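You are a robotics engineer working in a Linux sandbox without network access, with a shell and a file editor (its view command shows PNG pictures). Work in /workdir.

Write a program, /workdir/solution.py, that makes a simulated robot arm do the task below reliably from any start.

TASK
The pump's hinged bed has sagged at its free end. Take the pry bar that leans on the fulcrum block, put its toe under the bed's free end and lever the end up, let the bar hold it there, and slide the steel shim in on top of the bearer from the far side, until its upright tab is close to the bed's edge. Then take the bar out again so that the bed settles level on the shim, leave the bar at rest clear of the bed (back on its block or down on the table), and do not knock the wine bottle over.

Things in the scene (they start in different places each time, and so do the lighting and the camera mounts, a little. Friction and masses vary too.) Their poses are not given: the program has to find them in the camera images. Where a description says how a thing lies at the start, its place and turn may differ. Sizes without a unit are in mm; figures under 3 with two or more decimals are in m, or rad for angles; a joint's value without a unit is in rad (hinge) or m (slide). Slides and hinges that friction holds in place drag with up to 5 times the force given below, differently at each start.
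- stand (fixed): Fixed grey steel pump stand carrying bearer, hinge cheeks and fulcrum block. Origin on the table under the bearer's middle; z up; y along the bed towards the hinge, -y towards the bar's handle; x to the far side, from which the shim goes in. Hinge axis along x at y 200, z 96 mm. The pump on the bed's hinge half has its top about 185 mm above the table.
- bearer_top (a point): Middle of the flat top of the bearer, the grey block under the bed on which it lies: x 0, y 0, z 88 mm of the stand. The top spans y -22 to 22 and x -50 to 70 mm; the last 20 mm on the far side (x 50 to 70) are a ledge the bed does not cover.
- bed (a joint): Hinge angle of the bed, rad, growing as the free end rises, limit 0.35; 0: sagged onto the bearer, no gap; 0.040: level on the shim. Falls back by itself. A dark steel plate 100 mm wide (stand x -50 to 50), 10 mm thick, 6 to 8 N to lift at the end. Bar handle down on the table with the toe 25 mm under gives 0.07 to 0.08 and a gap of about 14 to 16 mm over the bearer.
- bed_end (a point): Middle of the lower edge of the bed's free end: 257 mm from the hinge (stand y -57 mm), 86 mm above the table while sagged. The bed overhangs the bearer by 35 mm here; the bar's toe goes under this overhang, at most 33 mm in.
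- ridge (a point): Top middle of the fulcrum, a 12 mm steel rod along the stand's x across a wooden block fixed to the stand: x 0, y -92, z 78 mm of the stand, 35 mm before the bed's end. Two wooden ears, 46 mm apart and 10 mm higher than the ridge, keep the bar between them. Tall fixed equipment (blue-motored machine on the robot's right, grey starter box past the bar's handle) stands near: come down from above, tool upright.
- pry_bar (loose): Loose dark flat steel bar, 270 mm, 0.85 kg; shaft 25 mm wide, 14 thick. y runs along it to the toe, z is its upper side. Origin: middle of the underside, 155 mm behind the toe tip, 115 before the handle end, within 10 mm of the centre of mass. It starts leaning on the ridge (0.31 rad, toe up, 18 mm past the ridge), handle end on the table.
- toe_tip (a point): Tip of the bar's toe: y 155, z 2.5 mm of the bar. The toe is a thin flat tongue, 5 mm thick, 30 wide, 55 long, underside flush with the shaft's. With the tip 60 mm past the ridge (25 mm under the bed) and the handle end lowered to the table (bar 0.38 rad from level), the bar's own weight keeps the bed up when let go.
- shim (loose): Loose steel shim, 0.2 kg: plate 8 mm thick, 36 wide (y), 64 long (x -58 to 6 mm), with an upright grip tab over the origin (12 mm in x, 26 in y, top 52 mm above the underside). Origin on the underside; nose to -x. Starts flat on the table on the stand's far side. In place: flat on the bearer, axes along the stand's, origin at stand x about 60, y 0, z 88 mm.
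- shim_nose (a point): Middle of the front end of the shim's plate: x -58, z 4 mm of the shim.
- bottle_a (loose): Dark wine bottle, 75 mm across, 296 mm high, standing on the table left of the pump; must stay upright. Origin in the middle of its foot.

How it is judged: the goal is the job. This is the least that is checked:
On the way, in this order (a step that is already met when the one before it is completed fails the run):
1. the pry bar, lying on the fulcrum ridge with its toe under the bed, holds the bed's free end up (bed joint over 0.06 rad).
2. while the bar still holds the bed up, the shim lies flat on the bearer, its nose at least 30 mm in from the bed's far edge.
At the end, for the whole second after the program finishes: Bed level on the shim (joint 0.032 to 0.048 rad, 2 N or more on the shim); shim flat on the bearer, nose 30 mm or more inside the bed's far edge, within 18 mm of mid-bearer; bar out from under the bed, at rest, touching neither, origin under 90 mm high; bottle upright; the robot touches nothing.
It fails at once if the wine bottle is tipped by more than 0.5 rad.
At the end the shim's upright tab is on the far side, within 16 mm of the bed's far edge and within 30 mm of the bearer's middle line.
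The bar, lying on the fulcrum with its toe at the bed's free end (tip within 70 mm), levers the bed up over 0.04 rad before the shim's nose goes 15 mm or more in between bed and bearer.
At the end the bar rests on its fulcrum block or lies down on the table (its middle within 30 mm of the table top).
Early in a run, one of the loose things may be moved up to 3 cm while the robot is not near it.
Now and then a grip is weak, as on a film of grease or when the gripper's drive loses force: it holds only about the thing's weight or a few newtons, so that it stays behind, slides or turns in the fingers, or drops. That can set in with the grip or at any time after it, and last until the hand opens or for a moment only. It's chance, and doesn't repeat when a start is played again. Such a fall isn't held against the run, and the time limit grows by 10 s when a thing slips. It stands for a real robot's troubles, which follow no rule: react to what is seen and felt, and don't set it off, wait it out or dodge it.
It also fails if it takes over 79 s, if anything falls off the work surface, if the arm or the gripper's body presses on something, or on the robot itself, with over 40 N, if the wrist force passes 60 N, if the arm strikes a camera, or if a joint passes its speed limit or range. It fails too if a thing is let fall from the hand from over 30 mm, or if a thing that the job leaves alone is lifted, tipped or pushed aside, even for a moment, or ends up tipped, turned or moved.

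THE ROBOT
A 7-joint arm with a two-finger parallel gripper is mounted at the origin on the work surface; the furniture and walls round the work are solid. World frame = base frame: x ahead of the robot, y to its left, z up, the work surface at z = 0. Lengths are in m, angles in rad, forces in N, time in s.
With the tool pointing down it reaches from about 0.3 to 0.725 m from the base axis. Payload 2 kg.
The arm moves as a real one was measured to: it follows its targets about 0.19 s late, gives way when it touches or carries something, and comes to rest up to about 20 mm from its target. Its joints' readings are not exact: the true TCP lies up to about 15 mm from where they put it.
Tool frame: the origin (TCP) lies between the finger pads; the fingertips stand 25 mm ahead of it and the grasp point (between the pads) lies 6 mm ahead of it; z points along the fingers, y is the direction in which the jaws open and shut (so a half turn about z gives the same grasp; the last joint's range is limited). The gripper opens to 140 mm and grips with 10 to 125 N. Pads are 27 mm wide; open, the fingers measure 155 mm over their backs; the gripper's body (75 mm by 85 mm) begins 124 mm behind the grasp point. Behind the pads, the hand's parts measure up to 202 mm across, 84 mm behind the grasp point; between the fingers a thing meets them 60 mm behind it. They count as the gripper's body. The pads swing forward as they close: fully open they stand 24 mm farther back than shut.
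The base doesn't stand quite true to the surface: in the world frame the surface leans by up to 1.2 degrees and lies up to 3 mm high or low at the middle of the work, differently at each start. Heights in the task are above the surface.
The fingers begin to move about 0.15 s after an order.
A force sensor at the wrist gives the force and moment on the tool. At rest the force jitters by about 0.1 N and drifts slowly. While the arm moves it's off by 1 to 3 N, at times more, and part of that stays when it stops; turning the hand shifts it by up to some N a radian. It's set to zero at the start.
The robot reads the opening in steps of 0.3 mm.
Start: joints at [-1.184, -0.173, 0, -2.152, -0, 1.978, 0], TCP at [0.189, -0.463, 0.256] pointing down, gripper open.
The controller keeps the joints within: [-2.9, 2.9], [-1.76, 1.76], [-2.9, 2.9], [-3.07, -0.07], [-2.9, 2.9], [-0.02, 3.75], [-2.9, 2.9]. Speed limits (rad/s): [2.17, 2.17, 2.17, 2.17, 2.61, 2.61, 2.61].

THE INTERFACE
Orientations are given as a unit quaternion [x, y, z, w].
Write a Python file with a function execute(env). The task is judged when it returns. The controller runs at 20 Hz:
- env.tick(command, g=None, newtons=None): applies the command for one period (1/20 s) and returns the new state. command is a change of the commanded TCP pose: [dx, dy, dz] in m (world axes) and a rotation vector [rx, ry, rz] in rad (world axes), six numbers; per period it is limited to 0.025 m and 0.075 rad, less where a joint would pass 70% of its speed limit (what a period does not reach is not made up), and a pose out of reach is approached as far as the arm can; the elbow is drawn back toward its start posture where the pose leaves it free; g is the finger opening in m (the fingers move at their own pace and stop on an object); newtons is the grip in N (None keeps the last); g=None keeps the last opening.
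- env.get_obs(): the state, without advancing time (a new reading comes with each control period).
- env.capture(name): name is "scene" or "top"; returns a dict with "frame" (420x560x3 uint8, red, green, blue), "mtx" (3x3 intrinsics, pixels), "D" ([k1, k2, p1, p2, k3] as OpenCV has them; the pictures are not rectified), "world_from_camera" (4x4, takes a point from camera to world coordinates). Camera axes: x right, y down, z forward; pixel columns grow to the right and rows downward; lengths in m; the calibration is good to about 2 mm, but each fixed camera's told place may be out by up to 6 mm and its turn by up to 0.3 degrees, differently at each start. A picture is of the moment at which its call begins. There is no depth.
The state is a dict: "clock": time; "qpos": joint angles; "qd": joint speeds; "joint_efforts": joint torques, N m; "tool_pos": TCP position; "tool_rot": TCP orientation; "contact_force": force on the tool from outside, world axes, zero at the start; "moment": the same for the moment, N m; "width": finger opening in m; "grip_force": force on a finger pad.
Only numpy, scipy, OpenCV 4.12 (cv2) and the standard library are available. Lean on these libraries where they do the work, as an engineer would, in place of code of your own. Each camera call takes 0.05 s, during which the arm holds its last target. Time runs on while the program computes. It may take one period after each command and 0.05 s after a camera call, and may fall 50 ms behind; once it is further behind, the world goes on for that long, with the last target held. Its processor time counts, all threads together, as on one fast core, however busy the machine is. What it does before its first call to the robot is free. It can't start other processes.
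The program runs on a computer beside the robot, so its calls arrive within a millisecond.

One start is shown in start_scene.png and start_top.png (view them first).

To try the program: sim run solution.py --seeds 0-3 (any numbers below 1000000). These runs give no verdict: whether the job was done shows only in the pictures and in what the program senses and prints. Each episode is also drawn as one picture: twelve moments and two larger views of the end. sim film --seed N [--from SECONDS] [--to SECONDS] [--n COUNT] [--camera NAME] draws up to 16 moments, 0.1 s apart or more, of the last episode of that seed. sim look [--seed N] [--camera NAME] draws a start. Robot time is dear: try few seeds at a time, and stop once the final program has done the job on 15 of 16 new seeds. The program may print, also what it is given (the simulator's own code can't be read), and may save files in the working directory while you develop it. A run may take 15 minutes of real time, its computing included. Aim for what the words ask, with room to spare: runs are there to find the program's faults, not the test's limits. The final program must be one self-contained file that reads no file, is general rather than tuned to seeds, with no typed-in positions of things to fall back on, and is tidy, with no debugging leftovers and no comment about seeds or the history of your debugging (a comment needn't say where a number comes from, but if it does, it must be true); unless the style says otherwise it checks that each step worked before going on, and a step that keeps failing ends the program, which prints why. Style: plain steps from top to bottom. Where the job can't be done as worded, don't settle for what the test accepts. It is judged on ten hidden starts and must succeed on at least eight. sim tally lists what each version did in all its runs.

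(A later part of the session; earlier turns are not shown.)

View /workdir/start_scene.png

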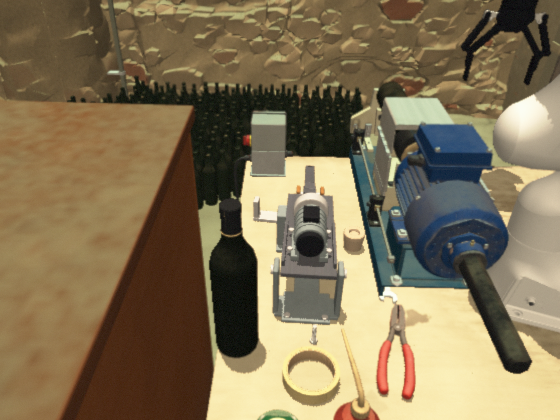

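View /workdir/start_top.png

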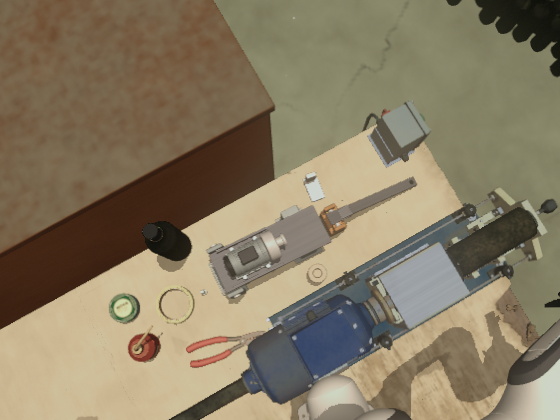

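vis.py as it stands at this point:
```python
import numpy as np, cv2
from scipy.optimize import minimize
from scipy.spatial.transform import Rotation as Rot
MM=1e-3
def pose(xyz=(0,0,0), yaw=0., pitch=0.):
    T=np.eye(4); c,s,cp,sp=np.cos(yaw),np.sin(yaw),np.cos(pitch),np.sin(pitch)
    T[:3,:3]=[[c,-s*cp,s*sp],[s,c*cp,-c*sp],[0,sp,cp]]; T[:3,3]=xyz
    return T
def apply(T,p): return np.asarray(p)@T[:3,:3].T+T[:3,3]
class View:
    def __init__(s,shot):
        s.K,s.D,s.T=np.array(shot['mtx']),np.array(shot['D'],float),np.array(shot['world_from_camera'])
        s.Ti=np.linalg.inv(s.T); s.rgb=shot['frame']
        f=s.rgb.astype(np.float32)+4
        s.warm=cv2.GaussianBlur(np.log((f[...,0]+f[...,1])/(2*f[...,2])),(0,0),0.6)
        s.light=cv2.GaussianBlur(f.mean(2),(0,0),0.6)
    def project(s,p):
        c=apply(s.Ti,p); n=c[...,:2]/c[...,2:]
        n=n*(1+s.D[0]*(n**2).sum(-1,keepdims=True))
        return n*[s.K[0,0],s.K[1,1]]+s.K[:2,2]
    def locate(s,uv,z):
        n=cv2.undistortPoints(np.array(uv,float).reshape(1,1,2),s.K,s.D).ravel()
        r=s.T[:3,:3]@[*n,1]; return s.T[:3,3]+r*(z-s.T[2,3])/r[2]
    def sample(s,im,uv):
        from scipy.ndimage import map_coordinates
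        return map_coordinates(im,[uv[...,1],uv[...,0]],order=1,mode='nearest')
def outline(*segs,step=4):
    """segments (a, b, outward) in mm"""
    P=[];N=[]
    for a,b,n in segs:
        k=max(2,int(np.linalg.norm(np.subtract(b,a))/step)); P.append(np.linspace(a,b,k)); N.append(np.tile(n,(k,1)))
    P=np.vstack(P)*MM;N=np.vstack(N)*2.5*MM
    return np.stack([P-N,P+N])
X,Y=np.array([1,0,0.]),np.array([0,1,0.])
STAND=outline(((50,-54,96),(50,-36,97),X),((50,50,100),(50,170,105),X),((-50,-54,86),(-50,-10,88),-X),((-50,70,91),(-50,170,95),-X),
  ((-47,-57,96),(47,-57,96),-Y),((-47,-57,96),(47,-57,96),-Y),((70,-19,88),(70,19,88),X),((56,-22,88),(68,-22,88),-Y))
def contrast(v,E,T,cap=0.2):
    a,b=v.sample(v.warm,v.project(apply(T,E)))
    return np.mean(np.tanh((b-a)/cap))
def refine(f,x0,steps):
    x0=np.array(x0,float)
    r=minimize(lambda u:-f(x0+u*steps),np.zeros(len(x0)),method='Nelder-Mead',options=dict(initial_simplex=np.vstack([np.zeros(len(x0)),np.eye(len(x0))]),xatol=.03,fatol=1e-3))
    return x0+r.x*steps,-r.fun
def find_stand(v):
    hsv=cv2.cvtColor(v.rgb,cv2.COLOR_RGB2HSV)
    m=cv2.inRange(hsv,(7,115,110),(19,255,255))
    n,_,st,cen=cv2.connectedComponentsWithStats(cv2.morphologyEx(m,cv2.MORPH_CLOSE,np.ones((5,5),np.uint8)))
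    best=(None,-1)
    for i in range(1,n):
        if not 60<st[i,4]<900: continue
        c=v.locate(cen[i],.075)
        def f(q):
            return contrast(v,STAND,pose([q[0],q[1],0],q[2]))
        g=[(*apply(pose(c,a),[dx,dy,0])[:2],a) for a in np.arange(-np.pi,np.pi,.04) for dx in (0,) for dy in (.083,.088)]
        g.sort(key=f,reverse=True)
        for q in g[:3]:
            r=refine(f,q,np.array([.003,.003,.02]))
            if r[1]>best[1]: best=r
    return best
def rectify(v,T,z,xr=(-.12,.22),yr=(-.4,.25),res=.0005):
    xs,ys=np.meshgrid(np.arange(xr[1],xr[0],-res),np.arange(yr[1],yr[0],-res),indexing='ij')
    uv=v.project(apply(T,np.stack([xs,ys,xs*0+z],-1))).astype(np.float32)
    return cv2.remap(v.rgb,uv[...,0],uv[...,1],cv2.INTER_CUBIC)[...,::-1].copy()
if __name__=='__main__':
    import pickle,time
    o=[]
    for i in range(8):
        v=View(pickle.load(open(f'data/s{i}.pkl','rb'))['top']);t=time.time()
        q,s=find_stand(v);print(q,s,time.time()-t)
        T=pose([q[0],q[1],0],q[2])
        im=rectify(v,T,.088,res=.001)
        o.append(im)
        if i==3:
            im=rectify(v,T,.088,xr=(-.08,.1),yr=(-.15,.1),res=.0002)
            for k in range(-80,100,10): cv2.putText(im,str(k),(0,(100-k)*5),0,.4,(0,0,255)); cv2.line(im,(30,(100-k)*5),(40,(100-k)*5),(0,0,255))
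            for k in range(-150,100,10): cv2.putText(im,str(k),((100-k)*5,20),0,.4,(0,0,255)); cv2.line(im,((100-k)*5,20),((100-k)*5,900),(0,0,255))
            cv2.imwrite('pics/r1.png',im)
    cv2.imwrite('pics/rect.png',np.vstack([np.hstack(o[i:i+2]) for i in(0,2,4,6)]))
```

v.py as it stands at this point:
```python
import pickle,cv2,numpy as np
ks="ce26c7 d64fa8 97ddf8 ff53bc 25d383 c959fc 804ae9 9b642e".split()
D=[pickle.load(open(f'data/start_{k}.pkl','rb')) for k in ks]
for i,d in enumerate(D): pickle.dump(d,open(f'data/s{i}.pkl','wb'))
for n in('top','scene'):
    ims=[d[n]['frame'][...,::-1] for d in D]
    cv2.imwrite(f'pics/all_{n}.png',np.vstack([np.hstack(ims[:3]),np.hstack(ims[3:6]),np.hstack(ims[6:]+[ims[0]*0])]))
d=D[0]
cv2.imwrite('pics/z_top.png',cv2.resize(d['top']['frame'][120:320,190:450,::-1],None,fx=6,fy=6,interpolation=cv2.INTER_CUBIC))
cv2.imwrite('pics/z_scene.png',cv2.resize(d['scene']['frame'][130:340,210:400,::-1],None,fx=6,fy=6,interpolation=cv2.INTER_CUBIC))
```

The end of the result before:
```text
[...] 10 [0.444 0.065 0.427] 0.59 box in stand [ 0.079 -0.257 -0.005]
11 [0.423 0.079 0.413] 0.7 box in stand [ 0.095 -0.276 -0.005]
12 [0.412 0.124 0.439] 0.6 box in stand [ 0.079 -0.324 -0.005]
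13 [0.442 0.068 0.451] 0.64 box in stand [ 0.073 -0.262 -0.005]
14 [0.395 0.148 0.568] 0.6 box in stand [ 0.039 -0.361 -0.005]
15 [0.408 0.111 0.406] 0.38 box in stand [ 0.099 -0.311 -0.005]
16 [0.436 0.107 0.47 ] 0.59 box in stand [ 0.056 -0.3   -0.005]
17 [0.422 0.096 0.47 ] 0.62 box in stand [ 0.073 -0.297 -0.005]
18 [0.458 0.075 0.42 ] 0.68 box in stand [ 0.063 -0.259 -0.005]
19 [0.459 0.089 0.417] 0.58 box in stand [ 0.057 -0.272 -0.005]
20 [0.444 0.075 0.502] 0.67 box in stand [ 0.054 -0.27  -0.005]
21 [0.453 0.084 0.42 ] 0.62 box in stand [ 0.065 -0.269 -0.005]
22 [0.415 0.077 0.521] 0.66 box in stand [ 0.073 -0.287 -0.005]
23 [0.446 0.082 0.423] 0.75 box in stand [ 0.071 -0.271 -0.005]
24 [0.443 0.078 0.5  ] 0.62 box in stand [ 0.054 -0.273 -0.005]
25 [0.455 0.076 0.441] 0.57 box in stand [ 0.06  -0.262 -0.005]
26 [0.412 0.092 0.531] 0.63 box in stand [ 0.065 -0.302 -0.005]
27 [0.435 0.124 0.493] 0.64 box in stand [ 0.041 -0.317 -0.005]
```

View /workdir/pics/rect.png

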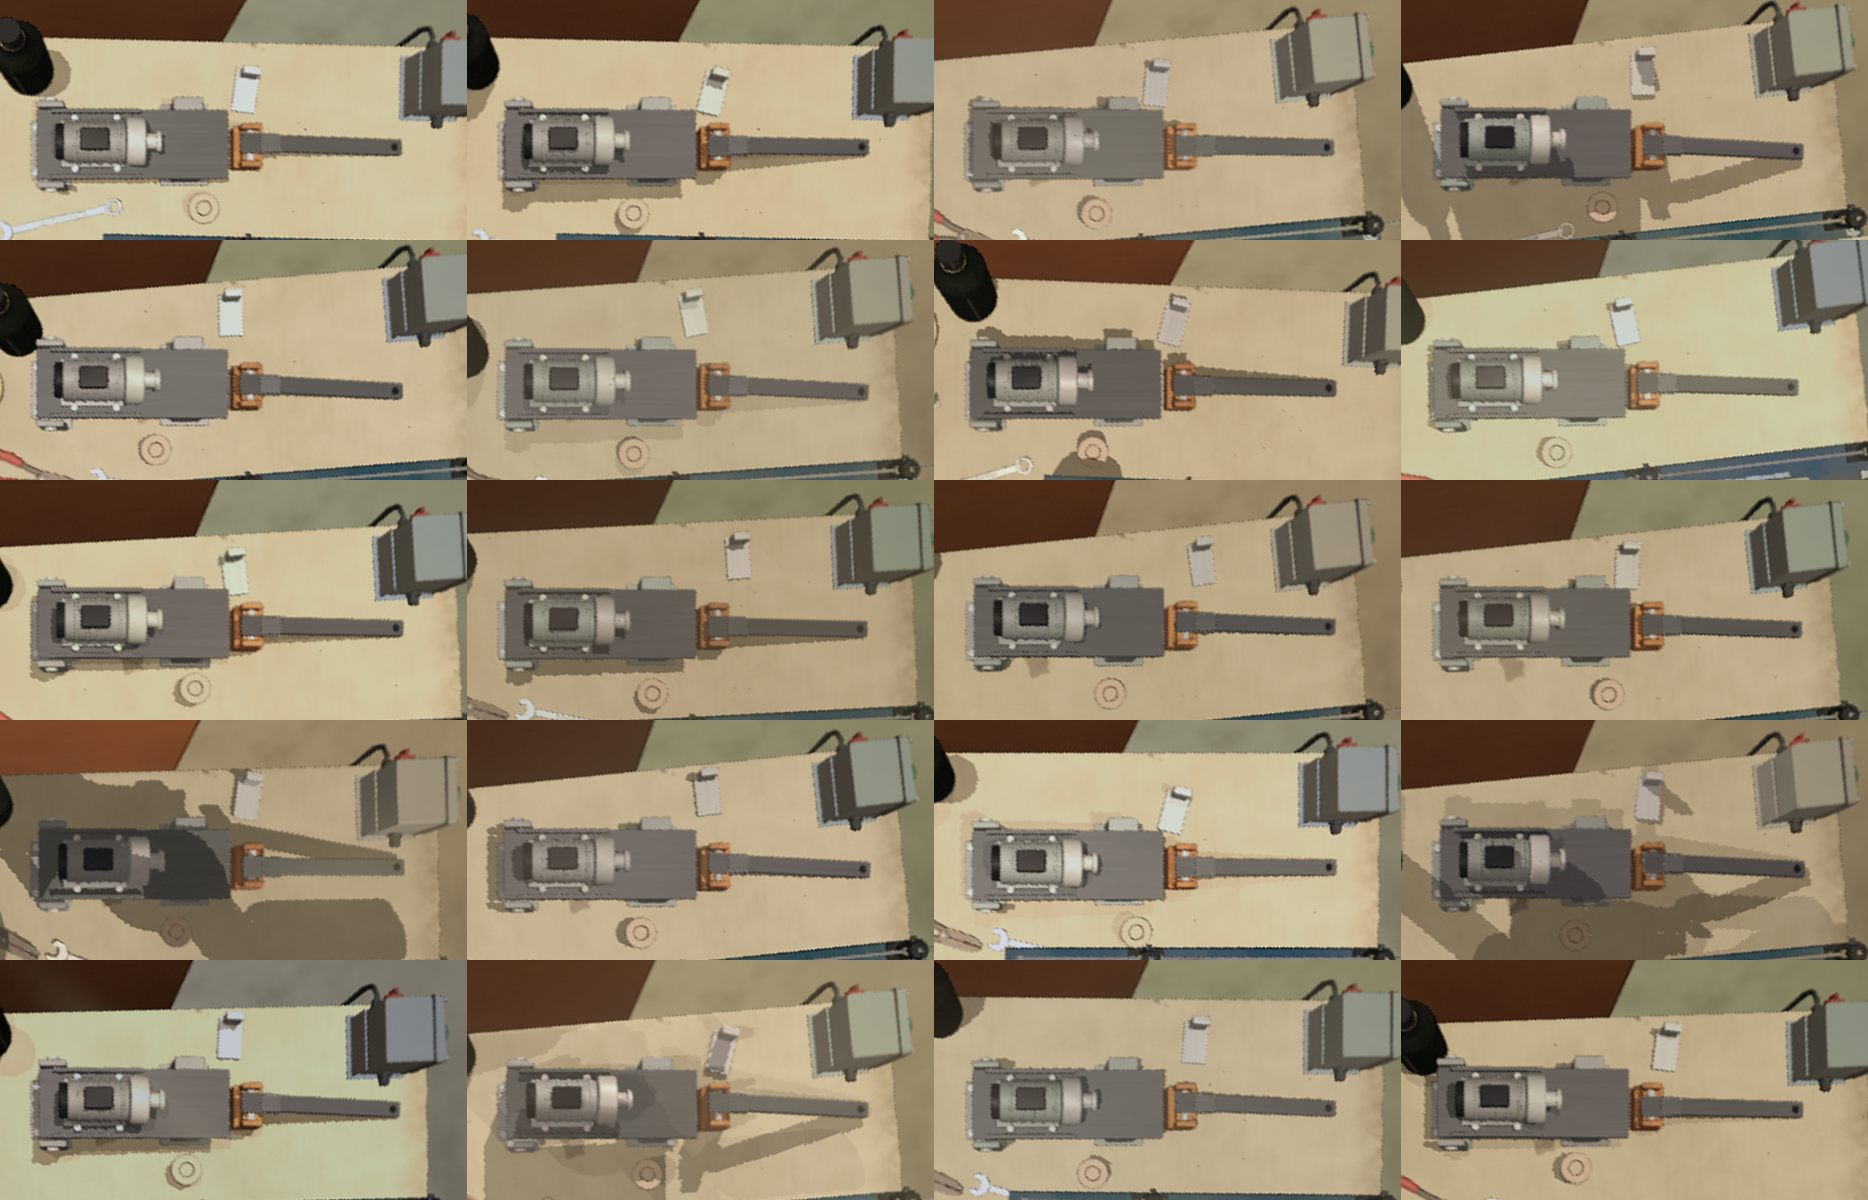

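```bash
cd /workdir; cat > p_vision.py <<'E'
"""Lever the pump bed up with the pry bar, slide the shim in, take the bar out again.

Things are found by fitting their outlines to the camera pictures. The hand is
registered to the stand by touch, and all motions are planned in the stand's frame.
Lengths in this file are in mm unless a name or comment says otherwise.
"""
from collections import deque
from itertools import product

import cv2
import numpy as np
from scipy.optimize import minimize
from scipy.spatial.transform import Rotation

X, Y, Z = np.eye(3)

# Stand frame.
HINGE = np.array([0.0, 200.0, 96.0])
BED_LEVEL = 0.04                        # bed angle when it lies on the shim, rad
BED_EDGE_X, BED_END_Y, BED_THICKNESS = 50.0, -57.0, 10.0
LEDGE_X, LEDGE_Y, BEARER_Z = 70.0, 22.0, 88.0
ROD, ROD_RADIUS = np.array([0.0, -92.0, 72.0]), 6.0
BEARER_BOX = ((-50, -22, 0), (70, 22, 88))
BLOCK_BOX = ((-33, -107, 0), (33, -77, 88))
BED_BOX = ((-50, -257, 0), (50, 0, 10))  # about the hinge

# Bar frame and shim frame.
BAR_TIP, BAR_LENGTH, BAR_WIDTH = 155.0, 270.0, 25.0
BAR_BOXES = (((-12.5, -115, 0), (12.5, 100, 14)), ((-15, 100, 0), (15, 155, 5)))
SHIM_NOSE, TAB_THICKNESS, PLATE_THICKNESS = 58.0, 12.0, 8.0
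SHIM_BOXES = (((-58, -18, 0), (6, 18, 8)), ((-6, -13, 8), (6, 13, 52)))


class Failed(Exception):
    """A step cannot be done; the message says why."""


# ---------------------------------------------------------------- geometry

def pose(xyz=(0, 0, 0), yaw=0.0, pitch=0.0):
    """4x4 pose: turned by yaw about z, then by pitch about its own x."""
    c, s, cp, sp = np.cos(yaw), np.sin(yaw), np.cos(pitch), np.sin(pitch)
    T = np.eye(4)
    T[:3, :3] = [[c, -s * cp, s * sp], [s, c * cp, -c * sp], [0, sp, cp]]
    T[:3, 3] = xyz
    return T


def apply(T, points):
    return np.asarray(points, float) @ T[:3, :3].T + T[:3, 3]


def bed_pose(angle):
    return pose(HINGE, pitch=BED_LEVEL - angle)


def bed_top(y, angle=0.0):
    return HINGE[2] + BED_THICKNESS + (angle - BED_LEVEL) * (HINGE[1] - y)


def leaning_pitch(reach):
    """Pitch of the bar on the ridge with its handle end on the table."""
    behind = BAR_LENGTH - reach
    return np.arcsin(ROD[2] / np.hypot(behind, ROD_RADIUS)) + np.arctan2(ROD_RADIUS, behind)


def bar_pose(side, yaw, reach, pitch=None):
    """The bar lying on the ridge at x = side, its tip `reach` past the ridge."""
    if pitch is None:
        pitch = leaning_pitch(reach)
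    return pose(ROD + side * X, yaw, pitch) @ pose((0, reach - BAR_TIP, ROD_RADIUS))


# ---------------------------------------------------------------- vision

class View:
    """One picture. Points are given in `frame` (a pose in the camera's world)."""

    def __init__(self, shot, frame=np.eye(4)):
        self.rgb = shot["frame"]
        self.K, self.D = np.array(shot["mtx"], float), np.array(shot["D"], float)
        camera = np.array(shot["world_from_camera"], float)
        camera[:3, 3] *= 1000
        self.camera = np.linalg.inv(frame) @ camera
        self.to_camera = np.linalg.inv(self.camera)
        r, g, b = cv2.split(self.rgb.astype(np.float32) + 4)
        # Steel is less warm in colour than wood, in shadow as in light.
        self.warmth = cv2.GaussianBlur(np.log((r + g) / (2 * b)), (0, 0), 0.6)
        self.light = np.log(cv2.GaussianBlur((r + g + b) / 3, (0, 0), 0.6))

    def project(self, points):
        local = apply(self.to_camera, points)
        uv, _ = cv2.projectPoints(local.reshape(-1, 3), np.zeros(3), np.zeros(3), self.K, self.D)
        return uv.reshape(local.shape[:-1] + (2,))

    def locate(self, uv, z):
        """The point at height z that is seen at pixel uv."""
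        ray = cv2.undistortPoints(np.reshape(uv, (1, 1, 2)).astype(float), self.K, self.D)
        ray = self.camera[:3, :3] @ np.append(ray, 1)
        return self.camera[:3, 3] + ray * (z - self.camera[2, 3]) / ray[2]

    def hull(self, T, box):
        """The corners of a box that bound it in the picture, and their pixels."""
        corners = np.array(list(product(*zip(*box))), float)
        uv = self.project(apply(T, corners)).astype(np.float32)
        order = cv2.convexHull(uv, returnPoints=False).ravel()
        return corners[order], uv[order]

    def hide(self, T, box):
        """Leave the pixels that a box covers out of all fits."""
        mask = np.zeros(self.light.shape, np.uint8)
        cv2.fillConvexPoly(mask, np.round(self.hull(T, box)[1]).astype(np.int32), 1)
        self.warmth[mask > 0] = self.light[mask > 0] = np.nan

    def edges(self, T, segments):
        """Sample (start, end, inner point) segments: points and outward pixel normals."""
        points, normals = [], []
        for segment in segments:
            a, b, inner = self.project(apply(T, segment))
            length = np.linalg.norm(b - a)
            if length < 2:
                continue
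            normal = np.array([b[1] - a[1], a[0] - b[0]]) / length
            along = (np.arange(int(length)) + 0.5) / int(length)
            points += [np.add(segment[0], u * np.subtract(segment[1], segment[0])) for u in along]
            normals += [normal * np.sign(normal @ (a - inner))] * len(along)
        return np.array(points), np.array(normals)

    def silhouette(self, T, boxes):
        """The edges that a thing made of boxes shows against its background."""
        hulls = [self.hull(T, box) for box in boxes]
        points, normals = self.edges(T, [(a, b, corners.mean(0)) for corners, _ in hulls
                                         for a, b in zip(corners, np.roll(corners, 1, 0))])
        outside = self.project(apply(T, points)) + normals
        free = [all(cv2.pointPolygonTest(uv, tuple(p), False) < 0 for _, uv in hulls)
                for p in outside]
        return points[free], normals[free]

    def contrast(self, T, edges, warm=1.0, bright=0.0, shifts=np.zeros((1, 2))):
        """How much warmer and brighter it is outside the edges than inside, per pixel shift."""
        points, normals = edges
        uv = self.project(apply(T, points)) + shifts[:, None]
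        outer, inner = (uv + normals).astype(np.float32), (uv - normals).astype(np.float32)
        score = 0.0
        for image, weight, scale in ((self.warmth, warm, 0.12), (self.light, bright, 0.3)):
            if weight:
                step = (cv2.remap(image, outer, None, cv2.INTER_LINEAR)
                        - cv2.remap(image, inner, None, cv2.INTER_LINEAR))
                score = score + weight * np.nan_to_num(np.tanh(step / scale)).mean(1)
        return score


def refine(score, start, steps):
    """Climb to the nearest maximum of score; returns (score, parameters)."""
    start, n = np.asarray(start, float), len(start)
    simplex = np.vstack([np.zeros(n), np.eye(n)])
    best = minimize(lambda u: -float(score(start + u * steps)[0]), simplex[0], method="Nelder-Mead",
                    options=dict(initial_simplex=simplex, xatol=0.05, fatol=0.002))
    return -best.fun, start + best.x * steps


def best_of(fits):
    return max(fits, key=lambda fit: fit[0], default=(0.0, None))


def find_stand(view):
    """The stand's pose, from the outline of bed and ledge beside the orange fulcrum block."""
    middle = (0, 0, BEARER_Z)
    outline = [(a, b, middle) for a, b in (
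        ((50, -54, 96), (50, -36, 97)), ((50, 46, 100), (50, 62, 100)),
        ((50, 70, 108), (50, 170, 112)), ((70, -19, 88), (70, 19, 88)),
        ((-50, -54, 86), (-50, -30, 87)), ((-50, 70, 91), (-50, 170, 95)),
        ((-47, -57, 96), (47, -57, 96)), ((56, -22, 88), (68, -22, 88)))]
    orange = cv2.inRange(cv2.cvtColor(view.rgb, cv2.COLOR_RGB2HSV), (5, 115, 60), (19, 255, 255))
    orange = cv2.morphologyEx(orange, cv2.MORPH_CLOSE, np.ones((5, 5), np.uint8))
    _, _, stats, centres = cv2.connectedComponentsWithStats(orange)
    fits = []
    for area, centre in zip(stats[:, cv2.CC_STAT_AREA], centres):
        if not 40 < area < 900:
            continue
        block = view.locate(centre, ROD[2])
        shifts = np.array(list(product(range(-4, 5), repeat=2)), float)
        rough = []
        for yaw in np.arange(-np.pi / 2, np.pi / 2, 0.05):
            T = pose(apply(pose(block * (1, 1, 0), yaw), (0, 85, 0)), yaw)
            edges = view.edges(T, outline)
            scores = view.contrast(T, edges, shifts=shifts)
            at = view.locate(view.project(apply(T, middle)) + shifts[scores.argmax()], BEARER_Z)
            rough.append((scores.max(), (edges, (at[0], at[1], yaw))))
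        edges, start = best_of(rough)[1]
        fits.append(refine(lambda q: view.contrast(pose((q[0], q[1], 0), q[2]), edges, bright=0.3),
                           start, (2, 2, 0.02)))
    score, q = best_of(fits)
    if score < 0.4:
        raise Failed("the stand is not to be seen")
    return pose((q[0], q[1], 0), q[2])


def find_bar(views):
    """(side, yaw, reach) of the bar on the ridge, from top views that each show a part of it."""
    typical = bar_pose(0, 0, 40)
    outline = views[0].silhouette(typical, BAR_BOXES)
    ends = np.abs(outline[0][:, 1] - 20) > 134
    ends = outline[0][ends], outline[1][ends]
    for view in views:
        view.hide(bed_pose(0), BED_BOX)

    def sides_score(q):
        return sum(view.contrast(bar_pose(*q), outline, bright=0.4) for view in views)

    def score(q):
        return sides_score(q) + 0.3 * sum(view.contrast(bar_pose(*q), ends, bright=0.6)
                                          for view in views)

    lines = product(np.arange(-8, 9, 4), np.arange(-0.2, 0.21, 0.02), [40])
    side, yaw, _ = max(lines, key=sides_score)
    start = max(((side, yaw, reach) for reach in range(0, 72, 2)), key=score)
    return refine(score, start, (2, 0.01, 2))


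def find_shim(view, height, xs, ys, yaws):
    """Best fit of the shim lying flat at a height, searched from the given places and turns."""
    places = np.array(list(product(xs, ys, [height])), float)
    middle = places.mean(0)
    shifts = view.project(places) - view.project(middle)

    def model(T):
        # The tab's top is brighter than its upright face.
        return (view.silhouette(T, SHIM_BOXES),
                view.edges(T, [((-6, -11, 52), (-6, 11, 52), (0, 0, 52))]))

    def score(T, outline, tab, **more):
        return view.contrast(T, outline, **more) + view.contrast(T, tab, 0, -0.25, **more)

    rough = []
    for yaw in yaws:
        T = pose(middle, yaw)
        scores = score(T, *model(T), shifts=shifts)
        rough.append((scores.max(), (*places[scores.argmax(), :2], yaw)))
    fits = []
    for _, start in sorted(rough, reverse=True)[:3]:
        parts = model(pose((*start[:2], height), start[2]))
        fits.append(refine(lambda q: score(pose((*q[:2], height), q[2]), *parts),
                           start, (2, 2, 0.05)))
    return best_of(fits)


class BedGauge:
    """Reads the bed's angle from the corners of its free end in the scene camera."""

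    END = [((x * 32, -257, 10), (x * 49, -257, 10), (0, -200, 10)) for x in (-1, 1)]
    SIDES = [((x * 50, -255, 10), (x * 50, -225, 10), (0, -200, 10)) for x in (-1, 1)]
    FLANKS = [((x * 50, -160, 10), (x * 50, -30, 10), (0, -200, 10)) for x in (-1, 1)]

    def __init__(self, view):
        """The view shows the sagged bed; what it is off by is the cameras' disagreement."""
        edges = view.edges(bed_pose(0), 2 * self.END + self.SIDES)
        shifts = np.array(list(product(np.arange(-10, 10.1, 0.33), repeat=2)))
        self.shift = shifts[[view.contrast(bed_pose(0), edges, 1, 1, shifts).argmax()]]

    def angle(self, view):
        edges = view.edges(bed_pose(0), 2 * self.END + self.SIDES)
        return max(np.arange(-0.01, 0.11, 0.002),
                   key=lambda angle: view.contrast(bed_pose(angle), edges, 1, 1, self.shift))
E
cat > tv.py <<'E'
from p_vision import *
import pickle,time
np.set_printoptions(precision=3,suppress=True)
def crop(v,pts,c,r=40,k=5):
    c=np.round(v.project(c)).astype(int);im=cv2.resize(np.pad(v.rgb,((r,r),(r,r),(0,0)))[c[1]:c[1]+2*r,c[0]:c[0]+2*r,::-1],None,fx=k,fy=k,interpolation=cv2.INTER_CUBIC)
    for p in pts: cv2.circle(im,tuple(np.round((p-c+r+.5)*k-.5).astype(int)),1,(0,0,255),-1)
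    return im
if __name__=='__main__':
  A=[];B=[]
  for i in range(28):
    d=pickle.load(open(f'data/s{i}.pkl','rb'));t=time.time()
    S=find_stand(View(d['top']));t1=time.time()
    b=find_bar([View(d['top'],S)]);t2=time.time()
    v=View(d['top'],S);v.hide(bed_pose(0),BED_BOX);v.hide(pose(),BEARER_BOX);v.hide(pose(),BLOCK_BOX)
    s=find_shim(v,0,np.arange(70,220,3),np.arange(-200,80,3),np.arange(-1.5,1.51,.15));t3=time.time()
    w=View(d['scene'],S);g=BedGauge(w)
    print(i,S[:2,3],'bar %.2f'%b[0],b[1],'shim %.2f'%s[0],s[1],g.shift,round(g.angle(w),3),np.round([t1-t,t2-t1,t3-t2,time.time()-t3],2))
    T=pose((*s[1][:2],0),s[1][2]);A.append(crop(v,v.project(apply(T,v.silhouette(T,SHIM_BOXES)[0])),apply(T,(-20,0,10)),26))
    B.append(crop(w,w.project(apply(bed_pose(0),w.edges(bed_pose(0),g.END+g.SIDES)[0]))+g.shift,(0,-57,96),42,3))
  for n,L in(('shim',A),('bed',B)): cv2.imwrite(f'pics/{n}.png',np.vstack([np.hstack(L[i:i+7]) for i in range(0,28,7)]))
E
python3 tv.py
```

View /workdir/pics/shim.png

View /workdir/pics/bed.png

```text
0 [453.994  22.345] bar 1.48 [-0.1    0.011 23.215] shim 0.93 [130.653 -63.505  -0.299] [[3.53 2.21]] 0.002 [0.4  0.04 0.34 0.02]
1 [396.84  156.427] bar 1.45 [-1.978 -0.01  24.09 ] shim 1.00 [ 128.536 -131.154    0.022] [[-1.75  0.23]] -0.002 [0.4  0.04 0.34 0.02]
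2 [458.409 102.554] bar 1.37 [ 3.008 -0.013 21.068] shim 0.95 [122.993 -86.154  -0.205] [[1.22 5.18]] -0.002 [0.73 0.03 0.3  0.01]
3 [428.785  77.636] bar 1.56 [-1.175 -0.005 20.731] shim 0.96 [ 137.943 -129.117    0.013] [[-2.41  2.21]] 0.0 [0.38 0.03 0.31 0.01]
4 [423.195  84.378] bar 1.34 [ 2.215 -0.014 21.047] shim 1.01 [139.96  -94.729  -0.016] [[-2.08 -2.41]] 0.0 [0.91 0.04 0.3  0.02]
5 [399.729 148.48 ] bar 1.34 [-1.249 -0.002 24.114] shim 0.97 [122.945 -71.81   -0.213] [[-3.07  0.23]] 0.0 [0.99 0.04 0.3  0.01]
6 [418.627  89.133] bar 1.28 [ 3.185 -0.008 22.125] shim 1.06 [ 134.03  -124.427    0.231] [[-2.08 -0.76]] -0.002 [0.95 0.04 0.36 0.02]
7 [453.676  73.899] bar 1.57 [-3.526  0.02  22.502] shim 1.00 [ 139.707 -100.513   -0.136] [[2.21 3.2 ]] 0.002 [1.18 0.04 0.33 0.01]
8 [399.467 127.565] bar 1.45 [ 2.581 -0.003 21.472] shim 1.12 [115.388 -99.122  -0.147] [[-2.74 -1.09]] 0.0 [0.9  0.04 0.32 0.01]
9 [417.637 113.463] bar 1.51 [-1.748  0.014 21.251] shim 1.05 [ 112.    -102.921   -0.26 ] [[4.19 2.21]] 0.0 [1.31 0.04 0.33 0.01]
10 [443.223  65.74 ] bar 1.35 [-1.092  0.022 22.274] shim 0.99 [126.59  -61.673  -0.094] [[0.23 0.23]] -0.002 [0.62 0.04 0.31 0.01]
11 [423.156  78.857] bar 1.53 [ 0.088 -0.012 20.118] shim 0.99 [143.586 -89.449   0.029] [[-2.08  0.56]] 0.002 [0.49 0.04 0.33 0.02]
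12 [411.77  124.766] bar 1.47 [ 0.551 -0.012 21.65 ] shim 1.10 [142.173 -71.84    0.036] [[ 1.55 -0.76]] 0.0 [0.87 0.04 0.33 0.01]
13 [441.666  68.637] bar 1.41 [ 0.003 -0.02  22.267] shim 0.93 [141.907 -60.752   0.196] [[3.53 0.56]] 0.002 [0.46 0.04 0.32 0.01]
14 [393.697 149.269] bar 1.51 [ 0.104  0.009 21.532] shim 1.01 [127.199 -92.592  -0.261] [[-0.43  0.56]] 0.0 [0.37 0.04 0.34 0.02]
15 [405.902 115.312] bar 0.96 [ 1.834  0.003 23.339] shim 1.02 [128.161 -59.308   0.208] [[2.21 3.86]] 0.0 [0.91 0.04 0.34 0.01]
16 [435.243 107.279] bar 1.47 [-2.253  0.014 20.569] shim 0.90 [113.651 -76.4     0.134] [[-3.07  3.53]] 0.0 [1.05 0.04 0.34 0.02]
17 [421.633  95.873] bar 1.27 [-2.922  0.01  22.83 ] shim 1.01 [ 136.991 -133.046    0.07 ] [[-4.72 -0.76]] -0.002 [1.61 0.04 0.39 0.02]
18 [457.88   74.836] bar 1.54 [ 1.975  0.011 21.453] shim 0.99 [ 129.105 -126.561    0.155] [[2.54 0.56]] -0.002 [0.4  0.04 0.35 0.02]
19 [458.978  89.518] bar 1.45 [-1.815  0.009 22.748] shim 0.86 [122.839 -66.603  -0.048] [[2.87 0.89]] -0.002 [1.23 0.04 0.34 0.01]
20 [443.844  75.955] bar 1.06 [-3.63   0.023 17.965] shim 0.91 [ 135.478 -104.107   -0.121] [[ 0.56 -1.09]] 0.0 [0.42 0.04 0.37 0.02]
21 [452.336  84.09 ] bar 1.48 [ 2.303 -0.016 20.321] shim 0.97 [143.4   -84.405   0.124] [[ 2.87 -2.08]] 0.0 [1.08 0.04 0.28 0.01]
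22 [414.954  76.319] bar 1.45 [-2.348  0.015 21.242] shim 1.05 [113.556 -93.405  -0.257] [[1.22 3.86]] 0.0 [0.96 0.04 0.31 0.01]
23 [445.63   82.147] bar 1.50 [ 2.862 -0.012 19.274] shim 1.06 [ 136.394 -101.286   -0.085] [[1.22 0.89]] 0.0 [0.36 0.03 0.28 0.01]
24 [442.574  77.706] bar 1.36 [ 1.598 -0.01  22.567] shim 1.11 [137.865 -74.375  -0.07 ] [[-1.09 -0.43]] 0.0 [1.03 0.03 0.29 0.01]
25 [454.892  75.558] bar 1.22 [ 4.575 -0.022 22.241] shim 0.96 [ 114.44  -116.143   -0.244] [[2.54 1.55]] 0.0 [1.26 0.03 0.32 0.01]
26 [412.155  91.474] bar 1.42 [ 3.944 -0.011 22.089] shim 0.99 [ 130.269 -120.798   -0.082] [[-3.4   3.53]] 0.0 [0.87 0.04 0.31 0.02]
27 [434.306 124.988] bar 1.52 [-3.935  0.018 22.361] shim 1.05 [ 120.225 -129.574   -0.137] [[-0.1   3.86]] 0.0 [1.07 0.04 0.34 0.01]
```

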